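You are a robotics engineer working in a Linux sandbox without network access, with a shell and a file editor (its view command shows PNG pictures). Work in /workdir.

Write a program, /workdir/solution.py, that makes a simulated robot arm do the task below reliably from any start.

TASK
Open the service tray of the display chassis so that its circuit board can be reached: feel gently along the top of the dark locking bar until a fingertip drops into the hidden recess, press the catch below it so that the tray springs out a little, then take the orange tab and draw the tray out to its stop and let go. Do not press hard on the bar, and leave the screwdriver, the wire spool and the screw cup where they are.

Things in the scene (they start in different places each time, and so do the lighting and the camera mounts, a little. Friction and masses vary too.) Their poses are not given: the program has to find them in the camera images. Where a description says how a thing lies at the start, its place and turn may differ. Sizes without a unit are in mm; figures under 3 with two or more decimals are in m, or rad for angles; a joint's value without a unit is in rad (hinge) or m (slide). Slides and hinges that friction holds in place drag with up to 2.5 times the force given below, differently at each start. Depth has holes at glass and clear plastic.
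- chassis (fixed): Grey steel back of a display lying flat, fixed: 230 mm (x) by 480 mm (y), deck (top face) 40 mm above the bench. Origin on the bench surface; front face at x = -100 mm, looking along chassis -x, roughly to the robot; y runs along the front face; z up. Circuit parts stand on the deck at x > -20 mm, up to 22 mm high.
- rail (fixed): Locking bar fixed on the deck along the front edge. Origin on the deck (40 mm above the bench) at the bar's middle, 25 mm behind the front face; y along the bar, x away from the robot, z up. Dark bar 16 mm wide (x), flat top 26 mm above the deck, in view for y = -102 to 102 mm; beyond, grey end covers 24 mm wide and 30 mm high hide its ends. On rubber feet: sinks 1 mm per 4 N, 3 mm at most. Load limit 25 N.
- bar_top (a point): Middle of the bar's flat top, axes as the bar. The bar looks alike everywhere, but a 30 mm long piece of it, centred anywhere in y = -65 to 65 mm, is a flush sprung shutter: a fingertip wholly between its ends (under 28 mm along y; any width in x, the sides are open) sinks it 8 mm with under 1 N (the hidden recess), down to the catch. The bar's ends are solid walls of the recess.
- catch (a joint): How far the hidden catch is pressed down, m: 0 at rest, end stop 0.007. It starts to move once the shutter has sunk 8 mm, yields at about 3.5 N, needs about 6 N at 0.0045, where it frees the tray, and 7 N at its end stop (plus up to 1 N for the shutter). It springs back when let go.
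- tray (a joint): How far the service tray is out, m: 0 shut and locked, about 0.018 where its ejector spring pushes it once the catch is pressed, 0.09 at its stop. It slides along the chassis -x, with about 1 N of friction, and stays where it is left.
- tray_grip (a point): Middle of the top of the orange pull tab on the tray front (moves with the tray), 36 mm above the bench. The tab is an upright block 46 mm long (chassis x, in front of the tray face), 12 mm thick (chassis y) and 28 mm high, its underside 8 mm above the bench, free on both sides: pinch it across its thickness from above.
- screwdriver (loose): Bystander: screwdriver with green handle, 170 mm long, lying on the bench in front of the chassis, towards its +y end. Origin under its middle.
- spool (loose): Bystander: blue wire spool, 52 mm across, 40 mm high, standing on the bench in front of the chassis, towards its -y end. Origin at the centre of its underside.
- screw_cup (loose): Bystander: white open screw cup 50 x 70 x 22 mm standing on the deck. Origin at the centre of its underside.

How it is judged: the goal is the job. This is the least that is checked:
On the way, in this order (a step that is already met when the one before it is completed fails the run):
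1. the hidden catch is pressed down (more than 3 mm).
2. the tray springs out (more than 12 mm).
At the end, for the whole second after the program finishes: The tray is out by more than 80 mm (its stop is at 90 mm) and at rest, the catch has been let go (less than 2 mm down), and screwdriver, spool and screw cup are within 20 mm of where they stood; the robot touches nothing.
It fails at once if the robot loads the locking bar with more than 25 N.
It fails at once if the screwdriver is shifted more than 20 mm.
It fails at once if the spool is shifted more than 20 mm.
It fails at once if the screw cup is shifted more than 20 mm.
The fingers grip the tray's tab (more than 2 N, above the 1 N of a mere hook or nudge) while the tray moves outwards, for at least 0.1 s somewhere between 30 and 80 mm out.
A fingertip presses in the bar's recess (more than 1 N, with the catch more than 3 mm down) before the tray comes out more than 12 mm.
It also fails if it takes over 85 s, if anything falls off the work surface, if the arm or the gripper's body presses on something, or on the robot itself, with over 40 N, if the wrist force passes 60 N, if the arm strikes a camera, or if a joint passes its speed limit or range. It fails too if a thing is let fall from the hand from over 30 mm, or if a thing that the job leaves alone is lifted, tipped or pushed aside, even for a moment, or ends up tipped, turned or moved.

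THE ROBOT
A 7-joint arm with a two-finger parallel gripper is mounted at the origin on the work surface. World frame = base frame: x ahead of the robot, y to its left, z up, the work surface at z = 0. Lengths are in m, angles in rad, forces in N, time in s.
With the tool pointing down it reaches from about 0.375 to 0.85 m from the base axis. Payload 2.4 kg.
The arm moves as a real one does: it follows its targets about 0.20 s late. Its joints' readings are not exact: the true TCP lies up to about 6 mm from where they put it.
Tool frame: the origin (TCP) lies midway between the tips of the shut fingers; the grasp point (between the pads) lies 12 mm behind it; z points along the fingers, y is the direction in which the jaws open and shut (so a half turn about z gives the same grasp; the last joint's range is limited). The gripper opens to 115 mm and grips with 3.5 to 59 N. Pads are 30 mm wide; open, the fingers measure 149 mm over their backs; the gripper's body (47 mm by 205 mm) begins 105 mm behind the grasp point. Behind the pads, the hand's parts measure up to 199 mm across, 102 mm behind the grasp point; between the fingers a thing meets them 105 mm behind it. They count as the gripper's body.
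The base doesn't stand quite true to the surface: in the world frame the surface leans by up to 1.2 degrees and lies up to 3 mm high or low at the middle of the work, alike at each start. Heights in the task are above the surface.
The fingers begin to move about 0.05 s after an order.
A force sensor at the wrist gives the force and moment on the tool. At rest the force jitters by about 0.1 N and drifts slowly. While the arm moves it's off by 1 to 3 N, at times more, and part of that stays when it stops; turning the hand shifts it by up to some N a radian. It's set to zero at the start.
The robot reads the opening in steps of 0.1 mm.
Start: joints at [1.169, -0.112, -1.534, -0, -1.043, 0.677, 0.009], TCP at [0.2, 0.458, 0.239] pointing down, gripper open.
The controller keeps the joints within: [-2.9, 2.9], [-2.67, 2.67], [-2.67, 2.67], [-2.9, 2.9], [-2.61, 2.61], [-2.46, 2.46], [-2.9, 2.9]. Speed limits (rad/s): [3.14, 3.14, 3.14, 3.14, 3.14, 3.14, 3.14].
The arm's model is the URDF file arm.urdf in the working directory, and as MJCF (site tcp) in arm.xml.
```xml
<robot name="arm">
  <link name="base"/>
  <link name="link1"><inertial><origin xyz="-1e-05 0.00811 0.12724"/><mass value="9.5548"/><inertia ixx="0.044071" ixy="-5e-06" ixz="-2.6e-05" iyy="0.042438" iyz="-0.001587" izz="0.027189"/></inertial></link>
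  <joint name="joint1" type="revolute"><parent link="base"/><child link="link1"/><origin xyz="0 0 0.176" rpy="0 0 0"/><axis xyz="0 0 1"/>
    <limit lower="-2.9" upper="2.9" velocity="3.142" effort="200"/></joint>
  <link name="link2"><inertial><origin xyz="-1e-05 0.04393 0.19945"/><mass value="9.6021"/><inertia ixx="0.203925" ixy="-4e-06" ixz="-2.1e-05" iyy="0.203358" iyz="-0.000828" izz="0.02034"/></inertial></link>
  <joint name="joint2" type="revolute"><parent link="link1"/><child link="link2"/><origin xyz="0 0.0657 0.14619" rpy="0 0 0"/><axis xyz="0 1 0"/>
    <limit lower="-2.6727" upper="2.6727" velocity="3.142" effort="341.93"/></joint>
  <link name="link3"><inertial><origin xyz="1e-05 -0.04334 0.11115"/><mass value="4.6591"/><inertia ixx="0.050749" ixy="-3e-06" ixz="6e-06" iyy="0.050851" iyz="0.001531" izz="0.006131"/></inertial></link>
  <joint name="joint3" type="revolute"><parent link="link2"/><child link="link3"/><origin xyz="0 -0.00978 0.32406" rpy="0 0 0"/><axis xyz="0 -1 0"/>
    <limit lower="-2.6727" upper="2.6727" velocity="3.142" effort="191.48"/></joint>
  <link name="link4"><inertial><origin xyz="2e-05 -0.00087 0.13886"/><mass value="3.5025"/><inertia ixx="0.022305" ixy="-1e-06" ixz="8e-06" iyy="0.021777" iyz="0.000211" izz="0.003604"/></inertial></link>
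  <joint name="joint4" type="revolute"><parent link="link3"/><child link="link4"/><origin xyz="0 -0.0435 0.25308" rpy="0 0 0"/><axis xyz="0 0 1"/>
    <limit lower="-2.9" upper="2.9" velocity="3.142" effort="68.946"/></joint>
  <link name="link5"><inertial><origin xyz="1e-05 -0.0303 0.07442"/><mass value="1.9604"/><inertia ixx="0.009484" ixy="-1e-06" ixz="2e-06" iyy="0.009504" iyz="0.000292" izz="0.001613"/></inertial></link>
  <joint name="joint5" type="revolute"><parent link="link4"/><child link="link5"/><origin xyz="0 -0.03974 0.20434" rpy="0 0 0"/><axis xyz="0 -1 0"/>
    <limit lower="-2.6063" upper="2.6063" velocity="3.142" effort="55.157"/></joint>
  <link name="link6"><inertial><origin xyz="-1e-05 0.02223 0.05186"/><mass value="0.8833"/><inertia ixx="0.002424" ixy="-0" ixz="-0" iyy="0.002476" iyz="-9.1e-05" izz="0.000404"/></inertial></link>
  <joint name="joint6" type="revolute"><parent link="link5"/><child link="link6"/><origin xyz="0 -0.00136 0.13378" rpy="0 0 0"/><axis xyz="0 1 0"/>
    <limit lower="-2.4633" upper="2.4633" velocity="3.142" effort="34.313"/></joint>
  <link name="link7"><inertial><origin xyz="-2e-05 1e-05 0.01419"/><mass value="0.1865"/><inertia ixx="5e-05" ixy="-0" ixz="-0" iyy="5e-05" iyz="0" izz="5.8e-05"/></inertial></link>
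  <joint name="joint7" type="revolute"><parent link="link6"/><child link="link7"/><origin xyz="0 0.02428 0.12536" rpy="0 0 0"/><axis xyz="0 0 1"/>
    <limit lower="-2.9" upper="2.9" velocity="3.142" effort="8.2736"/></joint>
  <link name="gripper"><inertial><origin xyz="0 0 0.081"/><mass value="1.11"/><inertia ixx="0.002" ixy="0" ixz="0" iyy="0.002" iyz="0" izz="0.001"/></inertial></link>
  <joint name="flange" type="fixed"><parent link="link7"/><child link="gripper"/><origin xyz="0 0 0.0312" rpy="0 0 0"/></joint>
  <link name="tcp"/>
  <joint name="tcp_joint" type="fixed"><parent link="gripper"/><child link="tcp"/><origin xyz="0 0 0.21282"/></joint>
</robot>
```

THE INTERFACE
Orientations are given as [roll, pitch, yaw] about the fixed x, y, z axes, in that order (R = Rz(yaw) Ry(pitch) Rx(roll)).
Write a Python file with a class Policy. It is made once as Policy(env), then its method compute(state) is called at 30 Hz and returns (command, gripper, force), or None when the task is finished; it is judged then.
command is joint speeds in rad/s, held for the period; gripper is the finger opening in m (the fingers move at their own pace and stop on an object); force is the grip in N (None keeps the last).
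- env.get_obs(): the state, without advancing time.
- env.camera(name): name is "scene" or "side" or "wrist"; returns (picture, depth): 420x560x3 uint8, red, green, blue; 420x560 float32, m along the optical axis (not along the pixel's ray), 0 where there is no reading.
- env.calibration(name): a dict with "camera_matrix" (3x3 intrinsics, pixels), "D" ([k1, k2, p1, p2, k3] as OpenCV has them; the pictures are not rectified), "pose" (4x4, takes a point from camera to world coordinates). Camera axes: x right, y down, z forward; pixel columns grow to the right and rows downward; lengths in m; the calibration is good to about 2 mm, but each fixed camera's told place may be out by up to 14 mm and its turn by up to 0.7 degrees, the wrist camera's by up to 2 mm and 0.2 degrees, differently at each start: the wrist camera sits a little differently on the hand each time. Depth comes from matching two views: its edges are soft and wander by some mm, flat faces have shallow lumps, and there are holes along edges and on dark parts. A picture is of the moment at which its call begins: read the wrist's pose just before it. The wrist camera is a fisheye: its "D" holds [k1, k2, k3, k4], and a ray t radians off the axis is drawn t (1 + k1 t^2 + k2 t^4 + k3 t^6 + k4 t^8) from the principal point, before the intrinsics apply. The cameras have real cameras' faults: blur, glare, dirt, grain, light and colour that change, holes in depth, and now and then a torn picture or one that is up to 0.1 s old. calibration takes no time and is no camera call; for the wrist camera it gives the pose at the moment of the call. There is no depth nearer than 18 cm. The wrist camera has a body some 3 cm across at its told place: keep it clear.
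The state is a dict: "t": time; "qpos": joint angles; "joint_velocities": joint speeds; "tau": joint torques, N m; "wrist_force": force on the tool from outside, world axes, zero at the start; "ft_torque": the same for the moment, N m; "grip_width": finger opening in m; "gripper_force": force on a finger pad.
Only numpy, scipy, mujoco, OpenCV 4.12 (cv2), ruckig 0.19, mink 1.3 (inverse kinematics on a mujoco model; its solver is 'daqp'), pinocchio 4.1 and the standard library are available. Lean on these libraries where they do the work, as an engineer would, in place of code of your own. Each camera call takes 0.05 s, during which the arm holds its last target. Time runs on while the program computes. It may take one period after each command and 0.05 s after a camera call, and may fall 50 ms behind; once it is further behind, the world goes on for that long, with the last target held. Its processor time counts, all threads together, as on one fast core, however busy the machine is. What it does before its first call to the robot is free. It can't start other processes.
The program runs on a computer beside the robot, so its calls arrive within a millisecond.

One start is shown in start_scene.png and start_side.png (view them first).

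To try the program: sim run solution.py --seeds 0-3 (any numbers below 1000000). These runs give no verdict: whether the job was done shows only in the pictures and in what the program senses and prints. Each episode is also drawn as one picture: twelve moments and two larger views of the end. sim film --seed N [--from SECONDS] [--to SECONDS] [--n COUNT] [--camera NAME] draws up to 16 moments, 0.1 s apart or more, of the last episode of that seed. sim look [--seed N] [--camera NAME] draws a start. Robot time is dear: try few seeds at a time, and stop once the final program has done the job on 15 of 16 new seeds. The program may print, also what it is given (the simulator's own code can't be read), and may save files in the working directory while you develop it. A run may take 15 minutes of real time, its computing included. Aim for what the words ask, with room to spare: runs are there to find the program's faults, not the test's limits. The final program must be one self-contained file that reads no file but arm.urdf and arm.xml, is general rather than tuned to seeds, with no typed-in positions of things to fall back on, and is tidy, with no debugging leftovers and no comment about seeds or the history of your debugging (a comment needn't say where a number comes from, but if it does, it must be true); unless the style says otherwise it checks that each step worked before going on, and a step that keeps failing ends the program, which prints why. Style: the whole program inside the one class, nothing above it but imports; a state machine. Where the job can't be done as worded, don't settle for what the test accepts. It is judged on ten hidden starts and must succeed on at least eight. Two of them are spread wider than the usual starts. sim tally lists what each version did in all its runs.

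View /workdir/start_scene.png

View /workdir/start_side.png

```bash
cd /workdir; ls -la; cat arm.xml; sim --help; nproc; python -V
```

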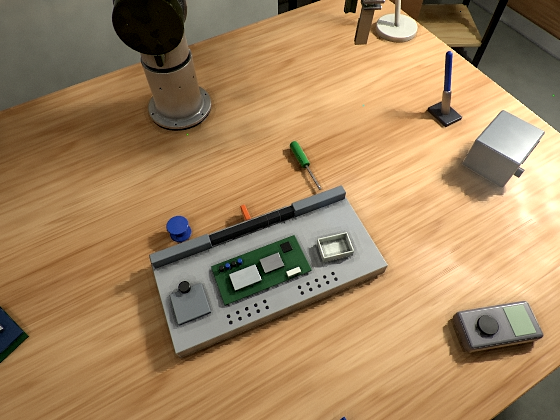

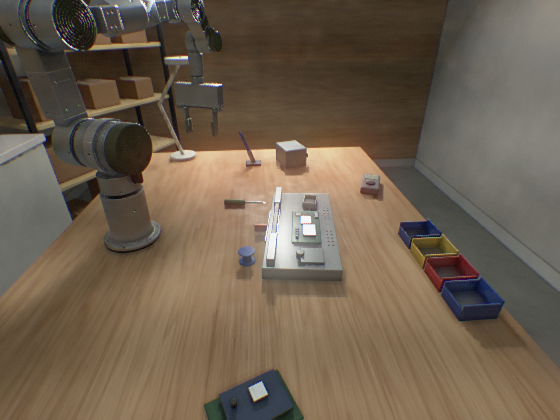

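```text
total 708
drwxr-xr-x  3 agent agent   4096 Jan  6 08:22 .
drwxr-xr-x 23 root  root    4096 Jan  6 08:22 ..
-rw-r--r--  1 agent agent   3492 Jan  1  1970 arm.urdf
-rw-r--r--  1 agent agent   2429 Jan  1  1970 arm.xml
drwxr-xr-x  2 agent agent   4096 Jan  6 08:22 pics
-rw-r--r--  1 agent agent 369564 Jan  1  1970 start_scene.png
-rw-r--r--  1 agent agent 328169 Jan  1  1970 start_side.png
<mujoco model="arm">
  <compiler angle="radian" eulerseq="XYZ"/>
  <worldbody>
    <body name="link1" pos="0 0 0.176" euler="0 0 0">
      <joint name="joint1" axis="0 0 1" range="-2.9 2.9" armature="3.41"/>
      <inertial pos="-1e-05 0.00811 0.12724" mass="9.5548" fullinertia="0.044071 0.042438 0.027189 -5e-06 -2.6e-05 -0.001587"/>
      <body name="link2" pos="0 0.0657 0.14619" euler="0 0 0">
        <joint name="joint2" axis="0 1 0" range="-2.6727 2.6727" armature="8.64"/>
        <inertial pos="-1e-05 0.04393 0.19945" mass="9.6021" fullinertia="0.203925 0.203358 0.02034 -4e-06 -2.1e-05 -0.000828"/>
        <body name="link3" pos="0 -0.00978 0.32406" euler="0 0 0">
          <joint name="joint3" axis="0 -1 0" range="-2.6727 2.6727" armature="3.05"/>
          <inertial pos="1e-05 -0.04334 0.11115" mass="4.6591" fullinertia="0.050749 0.050851 0.006131 -3e-06 6e-06 0.001531"/>
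          <body name="link4" pos="0 -0.0435 0.25308" euler="0 0 0">
            <joint name="joint4" axis="0 0 1" range="-2.9 2.9" armature="0.569"/>
            <inertial pos="2e-05 -0.00087 0.13886" mass="3.5025" fullinertia="0.022305 0.021777 0.003604 -1e-06 8e-06 0.000211"/>
            <body name="link5" pos="0 -0.03974 0.20434" euler="0 0 0">
              <joint name="joint5" axis="0 -1 0" range="-2.6063 2.6063" armature="0.381"/>
              <inertial pos="1e-05 -0.0303 0.07442" mass="1.9604" fullinertia="0.009484 0.009504 0.001613 -1e-06 2e-06 0.000292"/>
              <body name="link6" pos="0 -0.00136 0.13378" euler="0 0 0">
                <joint name="joint6" axis="0 1 0" range="-2.4633 2.4633" armature="0.202"/>
                <inertial pos="-1e-05 0.02223 0.05186" mass="0.8833" fullinertia="0.002424 0.002476 0.000404 -0 -0 -9.1e-05"/>
                <body name="link7" pos="0 0.02428 0.12536" euler="0 0 0">
                  <joint name="joint7" axis="0 0 1" range="-2.9 2.9" armature="0.0206"/>
                  <inertial pos="-2e-05 1e-05 0.01419" mass="0.1865" fullinertia="5e-05 5e-05 5.8e-05 -0 -0 0"/>
                  <body name="gripper" pos="0 0 0.0312" euler="0 0 0">
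                    <inertial pos="0 0 0.081" mass="1.11" diaginertia="0.002 0.002 0.001"/>
                    <site name="tcp" pos="0 0 0.21282"/>
                  </body>
                </body>
              </body>
            </body>
          </body>
        </body>
      </body>
    </body>
  </worldbody>
</mujoco>usage: sim [-h] {run,look,film,tally} ...

positional arguments:
  {run,look,film,tally}

options:
  -h, --help            show this help message and exit
4
Python 3.13.15
```

```bash
cd /workdir; sim run --help; sim look --help; sim film --help; sim tally; sim look --seed 1 --camera wrist; sim look --seed 1 --camera scene; sim look --seed 2 --camera scene; ls pics
```

```text
usage: sim run [-h] [--seeds SEEDS] [--film] program

positional arguments:
  program

options:
  -h, --help     show this help message and exit
  --seeds SEEDS
  --film
usage: sim look [-h] [--seed SEED] [--camera CAMERA]

options:
  -h, --help       show this help message and exit
  --seed SEED
  --camera CAMERA
usage: sim film [-h] [--seed SEED] [--from START] [--to STOP] [--n N]
                [--camera CAMERA]

options:
  -h, --help       show this help message and exit
  --seed SEED
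  --from START
  --to STOP
  --n N
  --camera CAMERA
no runs yet
picture: /workdir/pics/look_1.png
picture: /workdir/pics/look_2.png
picture: /workdir/pics/look_3.png
look_1.png
look_2.png
look_3.png
```

View /workdir/pics/look_1.png

View /workdir/pics/look_2.png

View /workdir/pics/look_3.png

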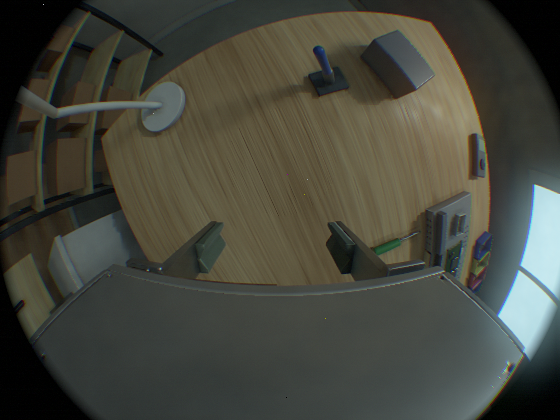

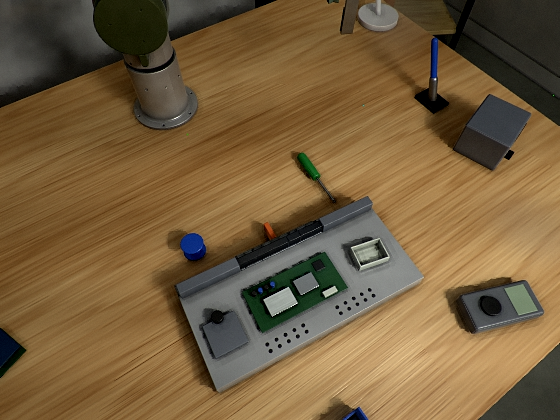

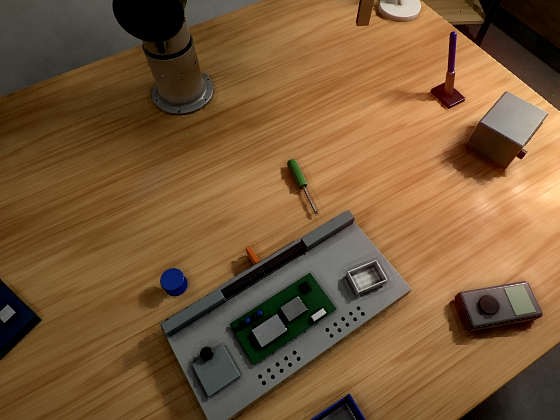

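```bash
cd /workdir; mkdir -p dev; cat > dev/grab.py <<'E'
import numpy as np, pickle, time
class Policy:
    def __init__(s, env): s.env=env
    def compute(s, st):
        d={'st':st}
        for n in ('scene','side','wrist'):
            c=s.env.calibration(n); d[n]=(c,)+tuple(s.env.camera(n))
        print(st); print({n:d[n][0] for n in ('scene','side','wrist')})
        import glob
        pickle.dump(d,open('dev/start_%d.pkl'%time.time_ns(),'wb'))
        return None
E
sim run dev/grab.py --seeds 0-3 | head -80; ls dev
```

```text
seed 0: ran (1.45 s)
  peaks (forces smoothed over 0.04 s; joint_speed as a share of its limit): {'wrist_N': 1.17, 'joint_speed': 0.01}
  printed:
    {'t': 0.0, 'qpos': array([ 1.16871791e+00, -1.06661255e-01, -1.54425912e+00,  1.32657336e-03,
           -1.04535291e+00,  6.76736920e-01,  8.81083058e-03]), 'joint_velocities': array([-0.00419196,  0.01949233, -0.02742005,  0.00317384, -0.01006753,
            0.00723859,  0.0003747 ]), 'tau': array([ 2.10572413e-01, -3.38955828e+01,  3.90649672e+01, -1.66497100e+00,
            2.72836560e+00,  1.06105292e-01,  3.19789019e-02]), 'wrist_force': array([0., 0., 0.]), 'ft_torque': array([-0.00155031, -0.0010028 , -0.00233191]), 'gripper_force': 0.0, 'grip_width': 0.115328}
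    {'scene': {'camera_matrix': array([[403.4275    ,   0.        , 281.775     ],
           [  0.        , 403.29916667, 209.22583333],
           [  0.        ,   0.        ,   1.        ]]), 'D': array([ 7.630e-03, -4.988e-02, -9.000e-05, -4.700e-04,  3.309e-02]), 'pose': array([[ 0.52457708,  0.74001205, -0.42095256,  0.91003559],
           [ 0.85135997, -0.45465584,  0.26167589, -0.19542208],
           [ 0.00225478, -0.49565133, -0.86851867,  0.89251385],
           [ 0.        ,  0.        ,  0.        ,  1.        ]])}, 'side': {'camera_matrix': array([[320.4075 ,   0.     , 281.24125],
           [  0.     , 320.45125, 205.6675 ],
           [  0.     ,   0.     ,   1.     ]]), 'D': array([-0.03299,  0.0374 ,  0.00034, -0.00014, -0.01302]), 'pose': array([[ 0.99793226, -0.0230228 ,  0.06000963,  0.45955927],
           [-0.06359213, -0.48934001,  0.86977146, -0.95204749],
           [ 0.00934053, -0.87178914, -0.48979226,  0.62756135],
           [ 0.        ,  0.        ,  0.        ,  1.        ]])}, 'wrist': {'camera_matrix': array([[186.375 ,   0.    , 279.5   ],
           [  0.    , 186.4625, 209.5   ],
           [  0.    ,   0.    ,   1.    ]]), 'D': array([-0.0129, -0.0052,  0.    ,  0.    ]), 'pose': array([[ 9.16745330e-01, -3.85811194e-01, -1.03574722e-01,
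             2.32074179e-01],
           [-3.99471839e-01, -8.85718940e-01, -2.36482999e-01,
             5.22740519e-01],
           [-5.00304938e-04,  2.58169870e-01, -9.66099409e-01,
             4.21229541e-01],
           [ 0.00000000e+00,  0.00000000e+00,  0.00000000e+00,
             1.00000000e+00]])}}
seed 1: ran (1.45 s)
  peaks (forces smoothed over 0.04 s; joint_speed as a share of its limit): {'wrist_N': 1.17, 'joint_speed': 0.01}
  printed:
    {'t': 0.0, 'qpos': array([ 1.16872433e+00, -1.06655371e-01, -1.54426807e+00,  1.32018328e-03,
           -1.04535110e+00,  6.76753900e-01,  8.79814165e-03]), 'joint_velocities': array([-0.00399806,  0.01998475, -0.02489034,  0.0043209 , -0.00990109,
            0.00623213,  0.00075457]), 'tau': array([ 2.15196054e-01, -3.38611785e+01,  3.90815066e+01, -1.62401656e+00,
            2.75901249e+00,  1.19318944e-01,  3.14402234e-02]), 'wrist_force': array([0., 0., 0.]), 'ft_torque': array([ 0.00230115, -0.00526493,  0.00155768]), 'gripper_force': 0.0, 'grip_width': 0.115328}
    {'scene': {'camera_matrix': array([[403.4275    ,   0.        , 281.775     ],
           [  0.        , 403.29916667, 209.22583333],
           [  0.        ,   0.        ,   1.        ]]), 'D': array([ 7.630e-03, -4.988e-02, -9.000e-05, -4.700e-04,  3.309e-02]), 'pose': array([[ 0.56040366,  0.70866633, -0.42864877,  0.91657856],
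           [ 0.82818565, -0.47480238,  0.29777715, -0.21482229],
           [ 0.00750118, -0.52187616, -0.85298828,  0.84665312],
           [ 0.        ,  0.        ,  0.        ,  1.        ]])}, 'side': {'camera_matrix': array([[320.4075 ,   0.     , 281.24125],
           [  0.     , 320.45125, 205.6675 ],
           [  0.     ,   0.     ,   1.     ]]), 'D': array([-0.03299,  0.0374 ,  0.00034, -0.00014, -0.01302]), 'pose': array([[ 0.99625959, -0.05983815,  0.06233957,  0.45925285],
           [-0.08402099, -0.50232051,  0.86058967, -0.93844234],
           [-0.02018164, -0.86260854, -0.50546929,  0.64284415],
           [ 0.        ,  0.        ,  0.        ,  1.        ]])}, 'wrist': {'camera_matrix': array([[186.375 ,   0.    , 279.5   ],
           [  0.    , 186.4625, 209.5   ],
           [  0.    ,   0.    ,   1.    ]]), 'D': array([-0.0129, -0.0052,  0.    ,  0.    ]), 'pose': array([[ 9.16745330e-01, -3.85811194e-01, -1.03574722e-01,
             2.32074878e-01],
           [-3.99471839e-01, -8.85718940e-01, -2.36482999e-01,
             5.22740105e-01],
           [-5.00304938e-04,  2.58169870e-01, -9.66099409e-01,
             4.21227918e-01],
           [ 0.00000000e+00,  0.00000000e+00,  0.00000000e+00,
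             1.00000000e+00]])}}
seed 2: ran (1.45 s)
  peaks (forces smoothed over 0.04 s; joint_speed as a share of its limit): {'wrist_N': 1.17, 'joint_speed': 0.01}
  printed:
    {'t': 0.0, 'qpos': array([ 1.16873297e+00, -1.06655152e-01, -1.54426394e+00,  1.32597471e-03,
           -1.04535808e+00,  6.76759050e-01,  8.80241997e-03]), 'joint_velocities': array([-0.00203948,  0.02051378, -0.02552733,  0.0022072 , -0.01006477,
            0.00555558,  0.0003447 ]), 'tau': array([ 2.09951747e-01, -3.38927577e+01,  3.90300867e+01, -1.66534627e+00,
            2.73779102e+00,  1.08440261e-01, -5.23476298e-03]), 'wrist_force': array([0., 0., 0.]), 'ft_torque': array([ 0.00057954,  0.00302348, -0.0016467 ]), 'gripper_force': 0.0, 'grip_width': 0.115328}
    {'scene': {'camera_matrix': array([[403.4275    ,   0.        , 281.775     ],
           [  0.        , 403.29916667, 209.22583333],
           [  0.        ,   0.        ,   1.        ]]), 'D': array([ 7.630e-03, -4.988e-02, -9.000e-05, -4.700e-04,  3.309e-02]), 'pose': array([[ 0.50606594,  0.74845331, -0.42861977,  0.9269195 ],
           [ 0.86246163, -0.44349324,  0.24387225, -0.18297517],
           [-0.00756298, -0.49308354, -0.86994909,  0.87036887],
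           [ 0.        ,  0.        ,  0.        ,  1.        ]])}, 'side': {'camera_matrix': array([[320.4075 ,   0.     , 281.24125],
           [  0.     , 320.45125, 205.6675 ],
           [  0.     ,   0.     ,   1.     ]]), 'D': array([-0.03299,  0.0374 ,  0.00034, -0.00014, -0.01302]), 'pose': array([[ 0.99683349, -0.01988245,  0.07699141,  0.45759417],
           [-0.07602913, -0.52193891,  0.84958775, -0.92941996],
           [ 0.02329293, -0.85275111, -0.52179783,  0.66594289],
           [ 0.        ,  0.        ,  0.        ,  1.        ]])}, 'wrist': {'camera_matrix': array([[186.375 ,   0.    , 279.5   ],
           [  0.    , 186.4625, 209.5   ],
           [  0.    ,   0.    ,   1.    ]]), 'D': array([-0.0129, -0.0052,  0.    ,  0.    ]), 'pose': array([[ 9.16745330e-01, -3.85811194e-01, -1.03574722e-01,
             2.32076266e-01],
           [-3.99471839e-01, -8.85718940e-01, -2.36482999e-01,
             5.22742087e-01],
           [-5.00304938e-04,  2.58169870e-01, -9.66099409e-01,
             4.21225815e-01],
           [ 0.00000000e+00,  0.00000000e+00,  0.00000000e+00,
grab.py
start_1799223861292842102.pkl
start_1799223861327133691.pkl
start_1799223863003531598.pkl
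start_1799223863092133621.pkl
```

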